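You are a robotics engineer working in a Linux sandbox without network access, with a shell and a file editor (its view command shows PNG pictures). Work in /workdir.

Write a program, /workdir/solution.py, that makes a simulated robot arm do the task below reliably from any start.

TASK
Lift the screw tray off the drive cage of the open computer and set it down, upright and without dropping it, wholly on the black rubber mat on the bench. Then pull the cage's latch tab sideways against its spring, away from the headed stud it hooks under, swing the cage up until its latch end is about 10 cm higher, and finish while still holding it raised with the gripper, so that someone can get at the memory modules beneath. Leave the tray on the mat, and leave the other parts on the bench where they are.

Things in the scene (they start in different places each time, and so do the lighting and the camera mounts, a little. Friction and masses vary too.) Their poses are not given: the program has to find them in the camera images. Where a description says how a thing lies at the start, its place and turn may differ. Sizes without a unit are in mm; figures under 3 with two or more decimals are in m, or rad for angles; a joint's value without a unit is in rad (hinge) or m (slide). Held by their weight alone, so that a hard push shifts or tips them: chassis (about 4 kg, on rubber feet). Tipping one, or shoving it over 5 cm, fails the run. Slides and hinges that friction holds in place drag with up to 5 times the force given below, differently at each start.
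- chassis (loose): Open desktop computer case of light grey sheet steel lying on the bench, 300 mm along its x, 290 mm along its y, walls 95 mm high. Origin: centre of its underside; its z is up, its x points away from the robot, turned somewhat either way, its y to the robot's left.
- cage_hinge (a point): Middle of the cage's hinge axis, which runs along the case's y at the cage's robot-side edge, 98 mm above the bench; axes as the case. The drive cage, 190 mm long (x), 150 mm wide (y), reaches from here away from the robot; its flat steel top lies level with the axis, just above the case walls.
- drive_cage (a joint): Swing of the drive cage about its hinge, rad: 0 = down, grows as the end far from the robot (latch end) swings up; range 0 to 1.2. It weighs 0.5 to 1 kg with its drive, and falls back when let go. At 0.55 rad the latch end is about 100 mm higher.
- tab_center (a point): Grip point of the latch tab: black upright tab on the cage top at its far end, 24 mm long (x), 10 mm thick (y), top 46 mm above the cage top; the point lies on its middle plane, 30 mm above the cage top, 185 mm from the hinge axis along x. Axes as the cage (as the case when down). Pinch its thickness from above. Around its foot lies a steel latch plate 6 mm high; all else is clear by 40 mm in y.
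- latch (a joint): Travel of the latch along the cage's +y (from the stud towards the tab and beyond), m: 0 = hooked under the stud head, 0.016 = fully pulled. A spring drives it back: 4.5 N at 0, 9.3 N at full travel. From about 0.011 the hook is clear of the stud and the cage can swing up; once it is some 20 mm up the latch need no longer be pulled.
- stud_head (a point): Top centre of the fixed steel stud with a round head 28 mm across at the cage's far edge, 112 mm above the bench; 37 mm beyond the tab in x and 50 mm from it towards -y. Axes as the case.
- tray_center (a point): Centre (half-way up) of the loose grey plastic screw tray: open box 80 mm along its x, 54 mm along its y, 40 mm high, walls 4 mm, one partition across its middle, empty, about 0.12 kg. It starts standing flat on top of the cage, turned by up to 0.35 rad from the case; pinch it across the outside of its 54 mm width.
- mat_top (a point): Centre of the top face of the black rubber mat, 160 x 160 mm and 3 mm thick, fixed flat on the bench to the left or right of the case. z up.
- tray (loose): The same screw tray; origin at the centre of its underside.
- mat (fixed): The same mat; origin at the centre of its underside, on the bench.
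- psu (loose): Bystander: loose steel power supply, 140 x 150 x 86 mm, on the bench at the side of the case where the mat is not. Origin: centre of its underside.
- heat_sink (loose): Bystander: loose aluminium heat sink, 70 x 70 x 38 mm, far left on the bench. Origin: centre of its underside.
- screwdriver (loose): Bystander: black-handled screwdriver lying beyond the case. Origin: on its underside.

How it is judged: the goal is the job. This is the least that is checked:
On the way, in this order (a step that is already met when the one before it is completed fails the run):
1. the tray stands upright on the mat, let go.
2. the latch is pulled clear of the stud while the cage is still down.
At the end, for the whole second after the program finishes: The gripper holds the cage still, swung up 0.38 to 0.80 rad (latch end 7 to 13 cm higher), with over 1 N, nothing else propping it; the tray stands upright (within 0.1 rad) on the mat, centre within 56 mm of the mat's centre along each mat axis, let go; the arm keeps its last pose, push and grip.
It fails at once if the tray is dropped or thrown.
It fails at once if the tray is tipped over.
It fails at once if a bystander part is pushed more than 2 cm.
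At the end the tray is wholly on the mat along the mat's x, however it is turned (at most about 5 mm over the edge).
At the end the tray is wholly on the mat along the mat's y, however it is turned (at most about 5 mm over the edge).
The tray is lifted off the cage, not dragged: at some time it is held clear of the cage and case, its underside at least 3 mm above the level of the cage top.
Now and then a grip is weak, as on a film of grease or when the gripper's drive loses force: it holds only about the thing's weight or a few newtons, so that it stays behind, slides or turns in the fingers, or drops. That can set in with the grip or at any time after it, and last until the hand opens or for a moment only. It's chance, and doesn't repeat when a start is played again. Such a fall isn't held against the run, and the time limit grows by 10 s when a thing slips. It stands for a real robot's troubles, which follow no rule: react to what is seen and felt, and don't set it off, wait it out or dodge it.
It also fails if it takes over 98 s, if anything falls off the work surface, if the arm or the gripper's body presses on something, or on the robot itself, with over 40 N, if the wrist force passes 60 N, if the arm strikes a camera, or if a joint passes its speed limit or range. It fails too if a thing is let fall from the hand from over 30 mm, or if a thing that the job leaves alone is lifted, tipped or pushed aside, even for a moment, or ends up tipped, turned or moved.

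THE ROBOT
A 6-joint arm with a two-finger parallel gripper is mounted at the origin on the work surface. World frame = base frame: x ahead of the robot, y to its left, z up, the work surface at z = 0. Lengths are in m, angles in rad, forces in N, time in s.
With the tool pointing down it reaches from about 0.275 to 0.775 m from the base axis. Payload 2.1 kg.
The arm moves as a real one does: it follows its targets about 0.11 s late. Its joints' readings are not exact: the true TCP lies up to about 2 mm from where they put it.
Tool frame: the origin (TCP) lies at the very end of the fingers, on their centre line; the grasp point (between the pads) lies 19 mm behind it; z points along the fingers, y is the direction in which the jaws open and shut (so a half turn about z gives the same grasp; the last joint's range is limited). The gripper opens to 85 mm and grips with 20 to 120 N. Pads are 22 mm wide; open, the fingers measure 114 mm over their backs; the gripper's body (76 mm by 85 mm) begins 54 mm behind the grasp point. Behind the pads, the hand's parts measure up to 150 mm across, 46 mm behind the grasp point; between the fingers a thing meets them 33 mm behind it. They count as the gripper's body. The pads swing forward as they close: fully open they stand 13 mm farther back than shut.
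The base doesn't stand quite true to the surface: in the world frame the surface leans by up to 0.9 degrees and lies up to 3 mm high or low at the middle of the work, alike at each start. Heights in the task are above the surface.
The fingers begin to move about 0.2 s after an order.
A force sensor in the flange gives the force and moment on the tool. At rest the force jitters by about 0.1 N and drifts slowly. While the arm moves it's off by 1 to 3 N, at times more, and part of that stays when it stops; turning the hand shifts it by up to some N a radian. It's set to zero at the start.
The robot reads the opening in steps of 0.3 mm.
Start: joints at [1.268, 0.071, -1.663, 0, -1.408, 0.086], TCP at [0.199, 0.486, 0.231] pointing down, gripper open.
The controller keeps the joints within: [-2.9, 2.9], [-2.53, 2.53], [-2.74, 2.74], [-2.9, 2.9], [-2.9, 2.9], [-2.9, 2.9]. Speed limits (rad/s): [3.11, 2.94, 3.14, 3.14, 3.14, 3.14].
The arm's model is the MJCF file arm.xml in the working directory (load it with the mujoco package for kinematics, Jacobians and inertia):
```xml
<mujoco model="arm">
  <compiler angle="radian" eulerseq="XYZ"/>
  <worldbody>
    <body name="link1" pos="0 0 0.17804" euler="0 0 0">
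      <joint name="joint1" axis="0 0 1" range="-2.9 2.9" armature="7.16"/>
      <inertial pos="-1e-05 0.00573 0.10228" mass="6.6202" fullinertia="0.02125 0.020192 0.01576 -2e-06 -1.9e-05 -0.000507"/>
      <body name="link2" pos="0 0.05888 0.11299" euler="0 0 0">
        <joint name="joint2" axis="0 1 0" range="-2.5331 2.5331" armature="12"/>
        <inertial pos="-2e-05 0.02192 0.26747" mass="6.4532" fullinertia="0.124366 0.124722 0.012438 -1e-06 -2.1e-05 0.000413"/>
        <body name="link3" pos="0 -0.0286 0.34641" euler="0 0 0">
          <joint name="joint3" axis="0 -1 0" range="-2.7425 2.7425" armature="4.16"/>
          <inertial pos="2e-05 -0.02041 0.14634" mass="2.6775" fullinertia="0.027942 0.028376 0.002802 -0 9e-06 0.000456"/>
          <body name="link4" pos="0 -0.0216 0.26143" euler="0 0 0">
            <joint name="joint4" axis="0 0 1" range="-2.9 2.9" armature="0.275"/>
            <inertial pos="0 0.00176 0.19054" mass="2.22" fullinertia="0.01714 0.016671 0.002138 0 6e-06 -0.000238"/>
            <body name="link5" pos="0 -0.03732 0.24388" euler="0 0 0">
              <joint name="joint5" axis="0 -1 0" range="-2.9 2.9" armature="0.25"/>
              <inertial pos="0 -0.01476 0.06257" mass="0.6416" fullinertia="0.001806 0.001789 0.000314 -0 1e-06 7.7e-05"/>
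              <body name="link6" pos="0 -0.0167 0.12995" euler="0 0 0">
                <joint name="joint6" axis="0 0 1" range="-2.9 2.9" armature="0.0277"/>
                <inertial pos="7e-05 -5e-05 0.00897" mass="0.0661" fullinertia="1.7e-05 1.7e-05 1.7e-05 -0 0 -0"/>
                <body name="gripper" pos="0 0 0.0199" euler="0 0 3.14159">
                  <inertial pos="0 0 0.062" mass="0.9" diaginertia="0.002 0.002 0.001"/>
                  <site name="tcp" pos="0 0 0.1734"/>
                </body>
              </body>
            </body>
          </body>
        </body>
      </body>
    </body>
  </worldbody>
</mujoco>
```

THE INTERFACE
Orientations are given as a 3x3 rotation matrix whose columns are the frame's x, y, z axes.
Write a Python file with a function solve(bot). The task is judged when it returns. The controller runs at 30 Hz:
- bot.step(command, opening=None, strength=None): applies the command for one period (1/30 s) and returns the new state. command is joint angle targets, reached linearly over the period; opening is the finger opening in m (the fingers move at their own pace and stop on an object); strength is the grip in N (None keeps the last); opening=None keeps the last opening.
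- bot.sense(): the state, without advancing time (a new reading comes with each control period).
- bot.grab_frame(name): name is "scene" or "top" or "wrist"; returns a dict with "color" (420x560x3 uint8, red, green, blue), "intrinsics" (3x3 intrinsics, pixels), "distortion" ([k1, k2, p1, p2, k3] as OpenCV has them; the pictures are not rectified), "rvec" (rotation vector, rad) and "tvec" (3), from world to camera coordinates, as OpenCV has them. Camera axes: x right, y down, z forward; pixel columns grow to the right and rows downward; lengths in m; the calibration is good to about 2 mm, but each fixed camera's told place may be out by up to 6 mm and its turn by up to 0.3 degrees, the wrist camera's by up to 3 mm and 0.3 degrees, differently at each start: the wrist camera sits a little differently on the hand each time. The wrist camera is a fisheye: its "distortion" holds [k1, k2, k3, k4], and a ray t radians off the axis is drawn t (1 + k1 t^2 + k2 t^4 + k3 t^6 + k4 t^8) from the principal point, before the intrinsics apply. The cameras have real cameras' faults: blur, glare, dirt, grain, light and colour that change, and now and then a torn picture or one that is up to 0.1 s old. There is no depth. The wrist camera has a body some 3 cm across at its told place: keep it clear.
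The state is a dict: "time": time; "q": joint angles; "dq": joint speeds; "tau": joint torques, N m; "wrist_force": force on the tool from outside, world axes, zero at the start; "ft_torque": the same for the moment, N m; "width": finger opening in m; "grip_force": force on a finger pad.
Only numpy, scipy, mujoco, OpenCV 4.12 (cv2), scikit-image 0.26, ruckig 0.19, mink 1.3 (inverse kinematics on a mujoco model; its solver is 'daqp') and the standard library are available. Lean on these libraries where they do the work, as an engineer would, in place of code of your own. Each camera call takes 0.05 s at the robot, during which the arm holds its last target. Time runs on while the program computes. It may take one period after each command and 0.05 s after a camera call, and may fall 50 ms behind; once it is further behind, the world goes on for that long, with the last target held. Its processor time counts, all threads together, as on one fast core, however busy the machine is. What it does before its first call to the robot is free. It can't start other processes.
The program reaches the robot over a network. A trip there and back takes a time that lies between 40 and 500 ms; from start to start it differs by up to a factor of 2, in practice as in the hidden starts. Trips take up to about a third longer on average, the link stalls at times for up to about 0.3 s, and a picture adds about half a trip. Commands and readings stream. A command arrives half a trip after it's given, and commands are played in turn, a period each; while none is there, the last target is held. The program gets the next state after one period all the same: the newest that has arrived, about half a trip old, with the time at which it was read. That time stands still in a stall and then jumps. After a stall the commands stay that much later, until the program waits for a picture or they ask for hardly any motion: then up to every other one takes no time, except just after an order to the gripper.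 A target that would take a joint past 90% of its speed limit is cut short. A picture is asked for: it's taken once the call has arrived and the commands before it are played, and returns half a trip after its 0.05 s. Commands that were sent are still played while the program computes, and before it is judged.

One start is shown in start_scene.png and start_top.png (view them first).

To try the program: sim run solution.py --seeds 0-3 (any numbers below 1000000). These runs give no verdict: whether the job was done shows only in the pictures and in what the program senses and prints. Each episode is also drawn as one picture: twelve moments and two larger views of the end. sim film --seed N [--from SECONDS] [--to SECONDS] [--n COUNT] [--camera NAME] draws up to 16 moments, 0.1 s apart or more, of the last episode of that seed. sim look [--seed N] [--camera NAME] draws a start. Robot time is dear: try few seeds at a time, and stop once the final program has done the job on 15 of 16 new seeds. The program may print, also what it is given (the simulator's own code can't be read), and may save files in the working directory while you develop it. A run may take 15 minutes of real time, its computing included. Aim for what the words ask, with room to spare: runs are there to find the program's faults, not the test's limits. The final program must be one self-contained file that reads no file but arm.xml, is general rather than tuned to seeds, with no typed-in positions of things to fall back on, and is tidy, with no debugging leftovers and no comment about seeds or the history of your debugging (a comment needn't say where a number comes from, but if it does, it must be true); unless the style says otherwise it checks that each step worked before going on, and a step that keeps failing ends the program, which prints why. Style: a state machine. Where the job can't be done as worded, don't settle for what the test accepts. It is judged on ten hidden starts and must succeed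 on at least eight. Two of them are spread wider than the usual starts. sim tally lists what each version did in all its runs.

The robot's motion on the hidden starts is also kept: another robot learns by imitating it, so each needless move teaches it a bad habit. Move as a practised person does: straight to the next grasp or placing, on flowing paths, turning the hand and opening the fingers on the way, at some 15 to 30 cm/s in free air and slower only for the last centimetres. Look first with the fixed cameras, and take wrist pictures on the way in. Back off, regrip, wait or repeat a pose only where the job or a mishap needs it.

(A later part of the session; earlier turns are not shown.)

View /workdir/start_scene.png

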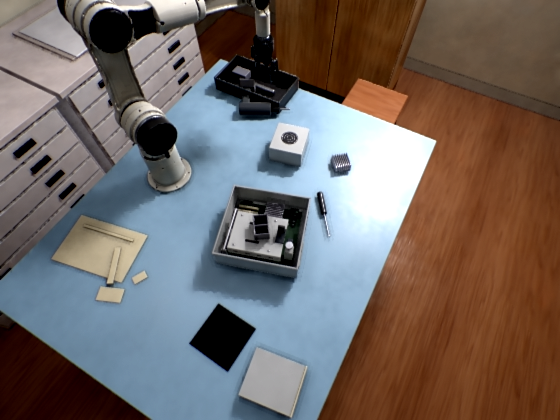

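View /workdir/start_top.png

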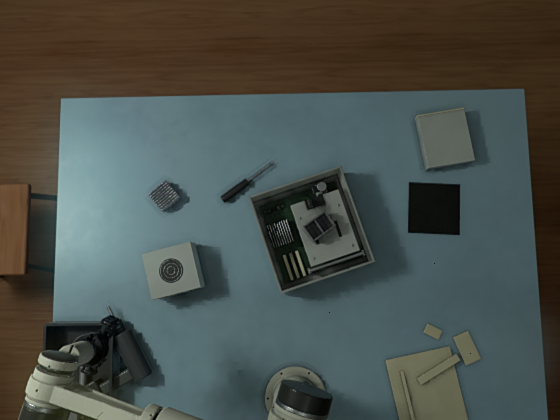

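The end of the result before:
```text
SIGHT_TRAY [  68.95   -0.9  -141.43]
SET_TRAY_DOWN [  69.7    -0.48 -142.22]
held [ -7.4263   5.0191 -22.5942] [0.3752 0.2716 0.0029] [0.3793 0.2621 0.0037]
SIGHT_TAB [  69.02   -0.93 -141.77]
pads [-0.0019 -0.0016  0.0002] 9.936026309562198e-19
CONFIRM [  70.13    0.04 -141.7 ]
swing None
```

```bash
cd /workdir; cat > dev/t5.py <<'E'
from lg import *
o=load(sys.argv[1])
for r in o['fr']:
  if r['cam']!='wrist': continue
  v=View(r['f'],fk(r['s']['q']),r['s']['width'])
  if r['state']=='SET_TRAY_DOWN':
    for sl in np.arange(-.003,.034,.003):
      t,sc=v.search(HELD_TRAY_EDGES,v.hand.p-(TRAY_GRIP_HEIGHT+sl)*UP,.009,[v.hand.yaw],.001,masked=False)
      t2,su=v.refine(HELD_TRAY_EDGES,t,[.003,.002,.003,.003,.02,.01],(2,2),False)
      print((v.hand.inverse()@t).p*1000,round(sc,2),(v.hand.inverse()@t2).p*1000,su)
    im=r['f']['color'][180:340,180:360];cv2.imwrite('/workdir/pics/b.png',cv2.resize((255*(im/255)**.6).astype('u1'),None,fx=5,fy=5,interpolation=cv2.INTER_CUBIC)[...,::-1])
  if r['state'] in('CONFIRM','CHECK_CAGE'):
    h=Pose(*r['hinge']).shifted(v.hand.R@[-.0019,-.0016,0])
    for a in .56-np.arange(0,.19,.03): print(a,v.fit(lambda d:placed(CAGE_OUTLINE,swung(h.shifted(d[:3]),a+d[3])),[.0007,.0007,.0007,.02],(3,2)))
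E
python dev/t5.py 8255
```

View /workdir/pics/b.png

```text
[-1.9013 -1.1814  2.9982] 0.42 [-3.2638 -0.4248  4.7128] 0.49586776859504134
[-3.8971 -1.3673  5.9953] 0.51 [-6.3199 -1.4792  9.4934] 0.6942148760330579
[-5.8929 -1.5532  8.9923] 0.58 [-6.719  -1.5308  9.9461] 0.7024793388429752
[-0.8255 -2.0734 12.0008] 0.63 [ 0.166  -1.6228 10.6676] 0.7520661157024794
[-1.9202 -1.1693 14.9982] 0.57 [ 0.0581 -1.6285 10.8019] 0.7520661157024794
[-4.1049  0.6359 17.9929] 0.61 [-4.9739  0.3    18.825 ] 0.8099173553719008
[-5.7229 -3.5321 20.9946] 0.65 [-4.7928 -3.553  18.5782] 0.8181818181818182
[-7.7186 -3.718  23.9916] 0.65 [-8.0081 -4.7494 23.4129] 0.7520661157024794
[-9.1912  1.1682 26.9844] 0.64 [-8.506   1.4871 24.1683] 0.7272727272727273
[-9.2904  2.1667 29.9832] 0.52 [-9.2224  2.8987 30.6352] 0.5041322314049587
[-9.3896  3.1653 32.9821] 0.37 [-11.2127   3.5148  33.4543] 0.628099173553719
[-9.4888  4.1638 35.9809] 0.35 [-11.4236   3.7366  34.1608] 0.6033057851239669
[-9.4935  4.1669 38.9809] 0.32 [-7.7354  3.7919 34.6643] 0.48760330578512395
0.56 (array([ 0.0004, -0.0003,  0.0001, -0.0201]), np.float64(0.4444444444444444))
0.53 (array([-0.    , -0.    , -0.    ,  0.0006]), np.float64(0.5777777777777777))
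0.5 (array([-0.0003,  0.0004, -0.    ,  0.0169]), np.float64(0.5))
0.4700000000000001 (array([0.    , 0.0007, 0.0003, 0.0267]), np.float64(0.2127659574468085))
0.44000000000000006 (array([-0.0006, -0.    , -0.0001,  0.0264]), np.float64(0.1836734693877551))
0.41000000000000003 (array([0., 0., 0., 0.]), 0.0)
0.38000000000000006 (array([0., 0., 0., 0.]), 0.0)
```

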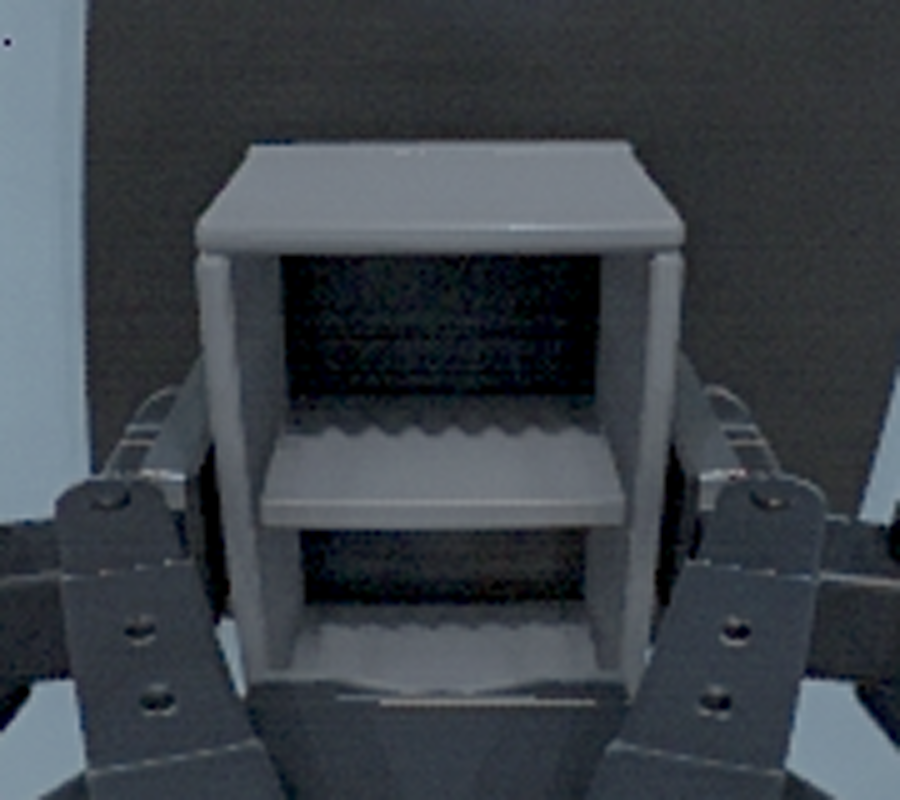

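```bash
cd /workdir; cat > dev/ed.py <<'E'
s=open('/workdir/solution.py').read()
def rep(a,b):
    global s
    assert s.count(a)>=1,a
    s=s.replace(a,b)
def between(a,b,new):
    global s
    i=s.index(a);j=s.index(b,i) if b else len(s);s=s[:i]+new+s[j:]
def save(): open('/workdir/solution.py','w').write(s)
E
PYTHONPATH=dev python - <<'E'
from ed import *
between("HELD_TRAY_EDGES =","MAT_EDGES = ","")
rep("def pad_setback",'''def held_tray_edges(backdrop):
    """The held tray as the wrist camera sees it, before a darker (+1) or brighter (-1) backdrop."""
    x, y, z, wall = TRAY_LENGTH / 2, TRAY_WIDTH / 2, TRAY_HEIGHT, TRAY_WALL
    silhouette = [(0.015, -y, z), (x, -y, z), (x, -y, 0), (x, y, 0), (x, y, z), (0.015, y, z)]
    return np.vstack([line(a, b, backdrop, 0.003) for a, b in zip(silhouette, silhouette[1:])]
                     + [line((at, -0.017, z), (at, 0.017, z), -1, 0.003) for at in (x - wall, -wall / 2)])


def pad_setback''')
rep('''    def match(self, edges, reach, masked):
        """For each edge sample: the picture's edge across it, the direction across, and whether one was found."""
        pixels = self.project(edges[:, :3])
        along = self.project(edges[:, :3] + 1e-4 * edges[:, 3:6]) - pixels
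        across = along[:, ::-1] * [1, -1] / np.linalg.norm(along, axis=1)[:, None]
''','''    def project_edges(self, edges):
        """The samples' pixels and the directions to their left."""
        pixels = self.project(edges[:, :3])
        along = self.project(edges[:, :3] + 1e-4 * edges[:, 3:6]) - pixels
        return pixels, along[:, ::-1] * [1, -1] / (np.linalg.norm(along, axis=1)[:, None] + 1e-12)

    def best_shift(self, edges, shifts):
        """Which of the shifts in space lays edges of known polarity best on the picture's, and its score."""
        _, across = self.project_edges(edges)
        pixels = self.project(edges[:, :3] + shifts[:, None])
        slope = self.sample(self.grey, pixels + across) - self.sample(self.grey, pixels - across)
        slope *= edges[:, 6] / self.sample(self.level, pixels)
        scores = (slope / (np.abs(slope) + 0.15)).mean(axis=1)
        return shifts[scores.argmax()], scores.max()

    def match(self, edges, reach, masked):
        """For each edge sample: the picture's edge across it, the direction across,
        whether one was found, and whether the sample is in sight."""
        pixels, across = self.project_edges(edges)
''')
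rep("yaws, cell, allowed=None, masked=True):","yaws, cell, allowed=None):")
rep("strength = self.visible(pixels, masked) *","strength = self.visible(pixels) *")
between("def sight_held_tray","def sight_swing",'''def sight_held_tray(view, backdrop):
    """Point under the held tray's middle, level with its lowest corner; None if unconvincing.

    The tray may have slid down or turned between the fingers."""
    model, square = held_tray_edges(backdrop), view.hand @ FINGERS_DOWN
    shifts = np.mgrid[-6:6.1:1.2, -3:3.1:1.5, -33:4:1.5].reshape(3, -1).T / 1000 @ square.R.T
    matches = []
    for pitch in (0, -0.12, 0.12, -0.24, 0.24):
        tray = square @ Pose.of(0.02 * UP, pitch=pitch) @ Pose.of(-(0.02 + TRAY_GRIP_HEIGHT) * UP)
        shift, score = view.best_shift(placed(model, tray), shifts)
        matches.append((score - 0.3 * abs(pitch), tray.shifted(shift)))
    score, tray = max(matches, key=lambda match: match[0])
    tray, support = view.refine(model, tray, [0.003, 0.002, 0.003, 0.003, 0.02, 0.01], (2, 2), masked=False)
    if support < 0.7:
        return None
    return tray.p - abs(tray.R[2, 0]) * TRAY_LENGTH / 2 * UP


''')
rep("sight_held_tray(view) if mat","sight_held_tray(view, 1) if mat")
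rep("lower_tray(sight_held_tray(view), self","lower_tray(sight_held_tray(view, -1), self")
rep("(0.200, 0.036), (0.200, 0.075)","(0.200, 0.036), (0.200, 0.075)")
save()
E
sed -i 's/sight_held_tray(v)/sight_held_tray(v,1)/; s/placed(TRAY_EDGES,t or e)/placed(held_tray_edges(1),t or e)/' dev/t3.py; python dev/t3.py 8255
cat > dev/t5.py <<'E'
from lg import *
from t1 import draw
r=load(sys.argv[1])['fr'][-1]
v=View(r['f'],fk(r['s']['q']),r['s']['width']);h=Pose(*r['hinge']).shifted(v.hand.R@[-.0019,-.0016,0])
im=r['f']['color'][200:310,190:420];im=cv2.resize((255*(im/255)**.6).astype('u1'),None,fx=7,fy=7,interpolation=cv2.INTER_CUBIC)
draw(im,v,placed(CAGE_OUTLINE,swung(h,.56)),(255,0,0),7,np.array([190,200]));draw(im,v,placed(CAGE_OUTLINE,swung(h,.53)),(0,255,0),7,np.array([190,200]))
cv2.imwrite('/workdir/pics/b.png',im[...,::-1])
E
python dev/t5.py 8255
```

View /workdir/pics/b.png

```text
SIGHT_TRAY [  68.95   -0.9  -141.43]
SET_TRAY_DOWN [  69.7    -0.48 -142.22]
held [ -3.1484   1.9265 -11.8493] [0.3752 0.2716 0.0029] [0.3793 0.2621 0.0037]
SIGHT_TAB [  69.02   -0.93 -141.77]
pads [-0.0019 -0.0016  0.0002] 9.936026309562198e-19
CONFIRM [  70.13    0.04 -141.7 ]
swing None
```

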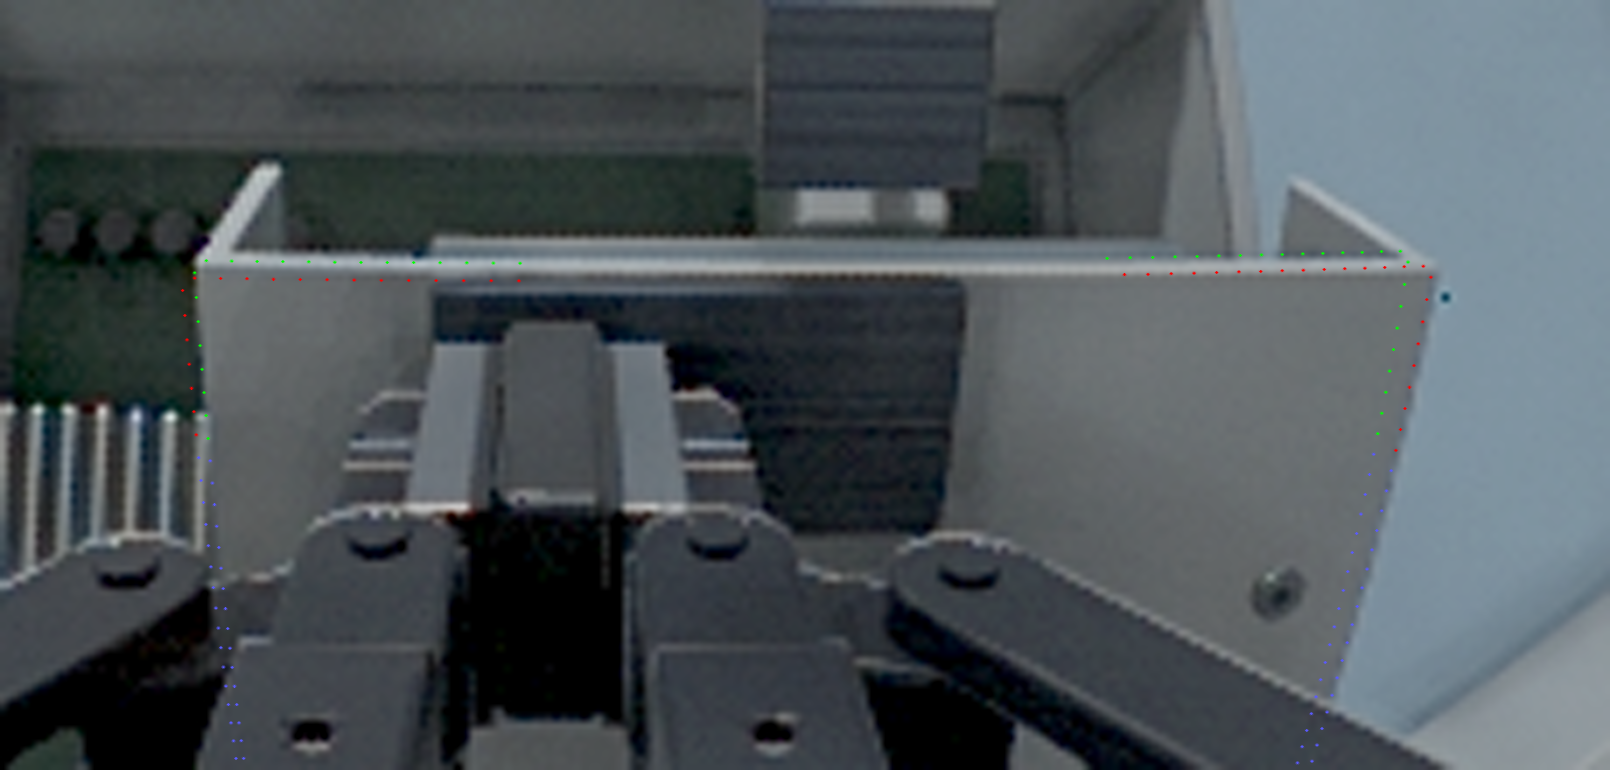

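```bash
cd /workdir; PYTHONPATH=dev python - <<'E'
from ed import *
between("CAGE_OUTLINE = np","    outline([(0.198, 0.032)",'''CAGE_EDGES = np.vstack([
    outline([(0.012, -0.075), (0.200, -0.075), (0.200, -0.030)], 0, 1),
    outline([(0.200, 0.036), (0.200, 0.075), (0.012, 0.075)], 0, 1),
''')
rep("COMPUTER_EDGES = np",'''HELD_CAGE_EDGES = np.vstack([  # what shows beside the fingers with the latch pulled
    outline([(0.165, -0.075), (0.200, -0.075)], 0, 0, 0.002),
    outline([(0.200, 0.075), (0.172, 0.075)], 0, 0, 0.002),
    outline([(0.200, -0.060), (0.200, -0.030)], -0.003, 0, 0.003),
    outline([(0.200, 0.050), (0.200, 0.068)], -0.003, 0, 0.003),
    outline([(0.170, 0.000), (0.170, -0.0115), (0.197, -0.0115)], 0.005, -1, 0.002)])
COMPUTER_EDGES = np''')
rep('''placed(CAGE_OUTLINE, swung(hinge.shifted(d[:3]), angle + d[3])),
                              [0.0007, 0.0007, 0.0007, 0.02], (3, 2))
        fits.append((support, angle + d[3]))
    support, angle = max(fits)
    return angle if support > 0.6 else None''','''placed(HELD_CAGE_EDGES, swung(hinge, angle + d[2]) @ Pose.of([*d[:2], 0])),
                              [0.0005, 0.0007, 0.02], (3, 2), masked=False)
        fits.append((support, angle + d[2]))
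    support, angle = max(fits)
    return angle if support > 0.6 else None''')
rep("self.slide > 0.035","self.slide > 0.05")
rep("        self.delay = 0.3  # from a command to the reading that shows it\n","")
between("    def settle(","    def follow(",'''    def settle(self, tolerance=0.004, enough=lambda: False):
        """Hold until the readings, which arrive late, show the arm at rest at its target."""
        def arrived():
            miss = np.linalg.norm(self.pose.p - self.target.p)
            return miss < 0.004 and enough() or miss < tolerance and np.abs(self.state["dq"]).max() < 0.01

        self.wait(1.2, arrived)

''')
rep("arm.settle(touches)","arm.settle(0.0008, touches)")
rep("x, y, z, wall = TRAY_LENGTH / 2, TRAY_WIDTH / 2, TRAY_HEIGHT, TRAY_WALL","x, y, z, wall = TRAY_LENGTH / 2, TRAY_WIDTH / 2 - 0.0005, TRAY_HEIGHT, TRAY_WALL  # its edges are rounded")
save()
E
sed -i 's/placed(CAGE_EDGES,swung/placed(HELD_CAGE_EDGES,swung/' dev/t3.py; python dev/t3.py 8255;  python dev/mk.py; sim run dev/rec.py --seeds 2-7
```

```text
SIGHT_TRAY [  68.95   -0.9  -141.43]
SET_TRAY_DOWN [  69.7    -0.48 -142.22]
held [-2.3944  1.9202 -8.2427] [0.3752 0.2716 0.0029] [0.3793 0.2621 0.0037]
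SIGHT_TAB [  69.02   -0.93 -141.77]
pads [-0.0019 -0.0016  0.0002] 9.936026309562198e-19
CONFIRM [  70.13    0.04 -141.7 ]
swing 0.5612042018501479
seed 2: ran (20.41 s, 0.45 s of it while the program computed)
  peaks (forces smoothed over 0.04 s; joint_speed as a share of its limit): {'wrist_N': 26.94, 'joint_speed': 0.22}
  printed:
    Done: the tray is on the mat and the cage is held up at 0.56 rad.
    /workdir/data/r18292_10348.pkl
seed 3: ran (21.03 s, 0.44 s of it while the program computed)
  peaks (forces smoothed over 0.04 s; joint_speed as a share of its limit): {'wrist_N': 28.57, 'joint_speed': 0.23}
  printed:
    Done: the tray is on the mat and the cage is held up at 0.57 rad.
    /workdir/data/r18292_10346.pkl
seed 4: ran (22.35 s, 0.53 s of it while the program computed)
  peaks (forces smoothed over 0.04 s; joint_speed as a share of its limit): {'wrist_N': 29.18, 'joint_speed': 0.28}
  printed:
    19.9 s, CHECK_CAGE: the cage is not seen clearly; going to CHECK_CAGE.
    Done: the tray is on the mat and the cage is held up at 0.55 rad.
    /workdir/data/r18296_10350.pkl
seed 5: ran (21.1 s, 0.42 s of it while the program computed)
  peaks (forces smoothed over 0.04 s; joint_speed as a share of its limit): {'wrist_N': 20.49, 'joint_speed': 0.3}
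  printed:
    Done: the tray is on the mat and the cage is held up at 0.56 rad.
    /workdir/data/r18294_10351.pkl
seed 6: ran (22.33 s, 0.34 s of it while the program computed)
  peaks (forces smoothed over 0.04 s; joint_speed as a share of its limit): {'wrist_N': 15.55, 'joint_speed': 0.42}
  printed:
    Done: the tray is on the mat and the cage is held up at 0.57 rad.
    /workdir/data/r18314_11205.pkl
seed 7: ran (14.22 s, 2.38 s of it while the program computed)
  peaks (forces smoothed over 0.04 s; joint_speed as a share of its limit): {'wrist_N': 3.36, 'joint_speed': 0.79}
  printed:
    4.2 s, SIGHT_TRAY: the tray is not seen under the hand; going to SEEK_TRAY.
    7.1 s, SIGHT_TRAY: the tray is not seen under the hand; going to SEEK_TRAY.
    9.8 s, SIGHT_TRAY: the tray is not seen under the hand; going to SEEK_TRAY.
    Gave up in SIGHT_TRAY: the tray is not seen under the hand (failure 4 of this step).
    /workdir/data/r18311_11208.pkl
seed 2 drawn, picture: /workdir/pics/film_24_2.png
seed 3 drawn, picture: /workdir/pics/film_24_3.png
seed 4 drawn, picture: /workdir/pics/film_24_4.png
seed 5 drawn, picture: /workdir/pics/film_24_5.png
seed 6 drawn, picture: /workdir/pics/film_24_6.png
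seed 7 drawn, picture: /workdir/pics/film_24_7.png
6 run
```

```bash
cd /workdir; cat > dev/sm.py <<'E'
from lg import *
for k in sys.argv[1:]:
  o=load(k);print('==',k,[(r['state'],r['cam']) for r in o['fr'] if r['cam']!='wrist'][1:]);prev=None;seg=[]
  for e in o['log']:
    if not seg or seg[-1][0][0]!=e[0]: seg.append([])
    seg[-1].append(e)
  for g in seg:
    F=np.array([e[3]['wrist_force']@e[5]*[1,-1,-1] for e in g])
    if g[0][0] in('GRIP_TRAY','GRIP_TAB','SET_TRAY_DOWN'): F0=F[:8].mean(0)
    if g[0][0] not in('REACH_TRAY','SIGHT_TRAY','SIGHT_TAB'):
      D=F-F0;print(' %-14s %5.1f-%5.1f'%(g[0][0],g[0][3]['time'],g[-1][3]['time']),'min',np.round(D.min(0),1),'max',np.round(D.max(0),1),'end',np.round(D[-3:].mean(0),1),'zmin %.1f'%(1000*min(e[4][2] for e in g)))
E
python dev/sm.py 10348 10346 10350 10351 11205; python dev/t3.py 10348 10350 11205 11208 | grep -v "^[SC]"; python dev/lg.py 10346 8.9 11 2
```

View /workdir/pics/a.png

```text
== 10348 []
 GRIP_TRAY        4.3-  5.9 min [-1.  -0.8 -2.3] max [ 0.9  0.9 10.9] end [-0.4 -0.2  3.7] zmin 104.5
 CARRY_TRAY       5.9-  8.3 min [-1.7 -3.3 -3.7] max [1.8 1.  3.1] end [-0.5 -2.4 -2.1] zmin 50.7
 SET_TRAY_DOWN    8.3- 10.7 min [-10.5  -1.2  -1.5] max [ 0.7  1.3 26.5] end [-3.4  0.8  9.9] zmin 5.3
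 REACH_TAB       10.8- 13.2 min [-1.5 -1.7 -0.4] max [0.8 1.3 2.9] end [-0.6  0.4  2.2] zmin 5.3
 GRIP_TAB        13.8- 15.3 min [-3.  -5.5 -0.4] max [0.3 0.9 5.5] end [-1.9 -3.2  2.7] zmin 109.7
 PULL_LATCH      15.4- 16.3 min [-2.8 -9.5  1.8] max [-0.2 -4.   5.7] end [-0.6 -9.1  4.8] zmin 109.7
 SWING_CAGE      16.3- 18.2 min [ -1.2 -10.2  -6.4] max [ 7.7 -7.8  4.6] end [ 6.9 -9.5 -4.5] zmin 109.7
 CHECK_CAGE      18.2- 18.9 min [  6.7 -10.3  -4.1] max [ 7.9 -9.1 -3.3] end [ 6.8 -9.6 -3.4] zmin 206.1
== 10346 [('SIGHT_TAB', 'top')]
 GRIP_TRAY        3.9-  5.5 min [-0.6 -1.1 -0.8] max [2.  0.7 5.7] end [ 1.2 -0.3  2. ] zmin 105.9
 CARRY_TRAY       5.5-  8.1 min [-0.8 -1.9 -3.2] max [2.1 1.5 5.4] end [ 0.8 -0.9 -1. ] zmin 52.2
 SET_TRAY_DOWN    8.1- 10.5 min [-12.   -1.2  -0.6] max [ 0.9  6.7 35. ] end [-0.4  0.1  2.1] zmin 6.6
 REACH_TAB       10.5- 13.1 min [-1.  -1.  -0.4] max [1.5 1.7 3.2] end [0.3 0.7 2.1] zmin 6.6
 GRIP_TAB        14.2- 15.9 min [-1.5 -5.2 -0.5] max [0.7 0.4 5.9] end [-0.9 -4.7  3.7] zmin 111.2
 PULL_LATCH      15.9- 16.9 min [-2.3 -9.9  2.5] max [ 0.4 -5.2  5.5] end [-1.2 -9.8  3.8] zmin 111.2
 SWING_CAGE      16.9- 18.8 min [ -1.8 -14.3  -5.7] max [ 5.1 -8.6  4.2] end [  4.6 -13.7  -4.3] zmin 111.3
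 CHECK_CAGE      18.8- 19.5 min [  5.1 -14.8  -4.7] max [  6.  -13.9  -3.4] end [  5.3 -14.1  -3.5] zmin 207.7
== 10350 [('SIGHT_TAB', 'top')]
 GRIP_TRAY        4.0-  5.8 min [-1.6 -1.7 -0.4] max [ 0.7  1.9 21. ] end [-0.4  0.4  7.3] zmin 102.8
 CARRY_TRAY       5.8-  8.2 min [-1.7 -2.3 -3.3] max [1.  3.4 8.1] end [-1.   1.7 -0.8] zmin 49.7
 SET_TRAY_DOWN    8.2- 10.8 min [-8.3 -9.3 -0.6] max [ 1.2  0.7 41.1] end [-0.5 -0.5  3.6] zmin 8.6
 REACH_TAB       10.8- 13.3 min [-0.8 -1.4 -1. ] max [1.1 1.2 3.1] end [ 0.9 -0.1  1.3] zmin 8.6
 GRIP_TAB        14.6- 16.2 min [-3.4 -5.5 -0.9] max [0.5 0.2 3.8] end [-2.3 -3.6  2.6] zmin 108.8
 PULL_LATCH      16.3- 17.3 min [ -3.5 -10.3  -2.1] max [ 2.4 -5.1  2.8] end [  0.2 -10.   -0.4] zmin 108.8
 SWING_CAGE      17.3- 19.2 min [ -0.3 -11.3  -8.9] max [ 4.8 -8.9 -0.1] end [  4.3 -10.   -8.4] zmin 108.8
 CHECK_CAGE      19.2- 20.8 min [  4.1 -11.5  -8.5] max [ 6.  -9.8 -6.5] end [  5.6 -10.   -6.8] zmin 205.2
== 10351 [('SIGHT_TAB', 'top')]
 GRIP_TRAY        4.7-  6.3 min [-1.  -1.7 -1.3] max [ 2.3  0.5 12. ] end [ 1.  -1.2  6.1] zmin 103.2
 CARRY_TRAY       6.4-  8.5 min [-0.6 -1.7 -3.6] max [6.4 2.3 5.3] end [ 5.4 -0.1 -1.1] zmin 50.4
 SET_TRAY_DOWN    8.6- 10.9 min [-9.1 -1.2 -0.6] max [ 1.3  5.4 30. ] end [-0.4 -0.4  2.1] zmin 5.2
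 REACH_TAB       10.9- 13.2 min [-1.7 -1.8 -0.9] max [1.1 0.5 2.4] end [-0.5 -0.1  0.7] zmin 5.2
 GRIP_TAB        14.3- 15.9 min [-2.6 -4.6 -1. ] max [0.3 1.2 4.1] end [-1.3 -4.2  3.1] zmin 109.2
 PULL_LATCH      15.9- 16.9 min [ -2.9 -10.1  -2.1] max [ 2.9 -4.3  3.1] end [-0.4 -9.6  0.9] zmin 109.2
 SWING_CAGE      16.9- 18.8 min [ -0.7 -12.   -8.6] max [ 3.4 -8.1  1.3] end [  2.9 -11.4  -6.5] zmin 109.3
 CHECK_CAGE      18.8- 19.6 min [  2.  -12.3  -6. ] max [  2.9 -11.8  -4.5] end [  2.1 -12.   -4.8] zmin 205.7
== 11205 [('SIGHT_TAB', 'top')]
 GRIP_TRAY        4.3-  5.8 min [-0.3 -1.1 -0.3] max [1.4 0.6 9.1] end [ 0.5 -0.7  4. ] zmin 106.8
 CARRY_TRAY       5.8-  8.0 min [-4.3 -3.4 -2.2] max [ 1.   0.5 12.7] end [-3.9 -1.6 -0. ] zmin 53.3
 SET_TRAY_DOWN    8.0- 11.9 min [-0.8 -1.1 -0.6] max [1.  0.9 1.9] end [ 0.1 -0.1  1.7] zmin 13.4
 REACH_TAB       11.9- 14.2 min [-2.1 -1.3 -0.7] max [1.4 1.3 2.3] end [-0.   0.3  2.1] zmin 13.4
 GRIP_TAB        15.4- 16.9 min [-1.  -5.4 -1.5] max [1.1 0.8 6.9] end [ 0.6 -3.5  2.4] zmin 111.4
 PULL_LATCH      17.0- 18.0 min [-0.6 -9.5  0.1] max [ 2.9 -4.6  3.9] end [ 0.7 -9.3  1.4] zmin 111.4
 SWING_CAGE      18.0- 19.9 min [  0.3 -13.4  -7.3] max [ 6.9 -8.2  1.4] end [  6.6 -12.9  -5.6] zmin 111.4
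 CHECK_CAGE      19.9- 20.8 min [  6.  -13.8  -4.9] max [  7.1 -12.6  -3.7] end [  7.  -12.8  -3.8] zmin 207.9
held [-1.6614 -1.1941 -6.1686] [ 0.4161 -0.4481  0.0027] [ 0.4154 -0.4461 -0.0004]
pads [-0.0022  0.0012  0.0003] 0.5473472476005554
swing 0.5702251023155064
held [-1.0452  0.3304 -7.2869] [0.4005 0.3956 0.0017] [0.398  0.3948 0.0018]
pads [ 0.0007 -0.      0.001 ] 0.0
swing 0.5389099373519052
swing 0.5389889517674651
held [ -2.3017  -3.4859 -14.7475] [ 0.3322 -0.2766  0.0053] [ 0.332  -0.2754  0.0036]
pads [-0.0009  0.0014 -0.001 ] 0.0
swing 0.5771393342206842
SET_TRAY_DOWN 8.94 [ 513.5 -393.8   51.9] [ 0.1 -0.1  0.6] F [ 0.3 -2.  -2. ] w 53.7 g 31.6
SET_TRAY_DOWN 9.01 [ 513.6 -393.6   50.6] [-0.  -0.2  1.8] F [ 0.3 -2.1 -2.2] w 53.7 g 31.6
SET_TRAY_DOWN 9.07 [ 513.7 -393.4   47.9] [-0.1 -0.5  4.4] F [ 0.4 -1.9 -2.1] w 53.7 g 31.6
SET_TRAY_DOWN 9.13 [ 513.9 -393.    43.6] [-0.3 -0.9  8.7] F [ 0.6 -2.2 -2.4] w 53.7 g 31.6
SET_TRAY_DOWN 9.18 [ 514.1 -392.6   38. ] [-0.5 -1.3 14.3] F [ 0.2 -2.  -2. ] w 53.7 g 31.6
SET_TRAY_DOWN 9.27 [ 514.3 -392.2   31.5] [-0.6 -1.7 20.7] F [ 0.1 -2.1 -2. ] w 53.7 g 31.6
SET_TRAY_DOWN 9.33 [ 514.4 -391.9   24.9] [-0.6 -2.  27. ] F [ 0.  -2.3 -1.7] w 53.7 g 31.6
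SET_TRAY_DOWN 9.40 [ 514.5 -391.7   18.6] [-0.5 -2.2 32. ] F [ 0.2 -2.6 -1.6] w 53.7 g 31.6
SET_TRAY_DOWN 9.47 [ 514.6 -391.6   13.4] [-0.4 -2.1 34.1] F [ 0.3 -3.  -1.1] w 53.7 g 31.6
SET_TRAY_DOWN 9.53 [ 514.6 -391.5    9.7] [-0.3 -1.7 34. ] F [ 0.4 -2.5 -0.3] w 53.7 g 31.6
SET_TRAY_DOWN 9.59 [ 514.6 -391.5    7.6] [-0.2 -1.3 31.2] F [-0.2 -2.8 -1.1] w 53.7 g 31.6
SET_TRAY_DOWN 9.64 [ 514.6 -391.5    6.7] [-0.3 -0.9 27.2] F [ 0.1 -1.7 -1.9] w 53.7 g 31.6
SET_TRAY_DOWN 9.73 [ 514.6 -391.5    6.6] [-0.4 -0.3 17.9] F [ 0.8 -3.  -1.5] w 53.7 g 31.6
SET_TRAY_DOWN 9.81 [ 514.6 -391.5    6.6] [-0.4  0.1 10.8] F [ 0.5 -2.4 -2.3] w 53.7 g 31.6
SET_TRAY_DOWN 9.88 [ 514.6 -391.5    6.6] [-0.5  0.2  5.7] F [ 0.3 -2.8 -1.8] w 53.7 g 31.6
SET_TRAY_DOWN 9.94 [ 514.6 -391.5    6.6] [-0.5  0.2  2.3] F [ 0.6 -2.6 -0.9] w 53.7 g 31.6
SET_TRAY_DOWN 9.99 [ 514.6 -391.5    6.6] [-0.6  0.2  1.6] F [-9.8  2.8 32.5] w 53.7 g 35.0
SET_TRAY_DOWN 10.05 [ 514.6 -391.5    6.6] [-0.6  0.2  1.7] F [-10.9   3.   24.6] w 53.7 g 34.1
SET_TRAY_DOWN 10.11 [ 514.6 -391.5    6.6] [-0.6  0.2  1.7] F [-10.9   3.3  24.6] w 53.7 g 34.1
SET_TRAY_DOWN 10.20 [ 514.6 -391.5    6.6] [-0.6  0.2  1.7] F [-11.6   3.2  25.5] w 53.7 g 34.1
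SET_TRAY_DOWN 10.27 [ 514.6 -391.5    6.6] [-0.6  0.2  1.7] F [-11.8   3.5  25.4] w 53.7 g 34.1
SET_TRAY_DOWN 10.33 [ 514.6 -391.5    6.6] [-0.6  0.2  1.7] F [-11.3   3.8  25.3] w 53.7 g 34.1
SET_TRAY_DOWN 10.39 [ 514.6 -391.5    6.6] [-0.6  0.2  1.7] F [-11.8   3.6  25.7] w 53.7 g 34.1
SET_TRAY_DOWN 10.44 [ 514.6 -391.5    6.6] [ 0.2 -0.2  1.3] F [-0.5 -2.9 -0.2] w 57.3 g 0.0
REACH_TAB     10.51 [ 514.6 -391.5    6.6] [ 0.5 -0.3  0.6] F [-0.2 -2.5  0.2] w 66.8 g 0.0
REACH_TAB     10.57 [ 514.6 -391.5    7.3] [ 0.3 -0.2 -0.5] F [-0.1 -2.2 -0.2] w 73.7 g 0.0
REACH_TAB     10.67 [ 514.6 -391.5    9.8] [ 0.2 -0.2 -3.2] F [ 0.3 -2.7 -0.1] w 74.0 g 0.0
REACH_TAB     10.74 [ 514.6 -391.5   15.3] [ 0.3 -0.2 -8.7] F [ 0.4 -2.4 -0.1] w 74.0 g 0.0
REACH_TAB     10.79 [ 514.6 -391.5   23.8] [  0.2  -0.2 -17.2] F [-0.1 -2.1 -0.3] w 74.0 g 0.0
REACH_TAB     10.86 [ 514.7 -391.3   35.5] [  0.1  -0.3 -28.9] F [ 0.4 -2.3 -0.3] w 74.0 g 0.0
REACH_TAB     10.93 [ 514.8 -390.8   50.2] [ -0.1  -0.8 -43.6] F [ 0.4 -2.4 -0. ] w 74.0 g 0.0
REACH_TAB     10.97 [ 515.2 -389.4   67.4] [ -0.7  -2.  -60.7] F [ 0.5 -2.4 -0.9] w 74.0 g 0.0
```

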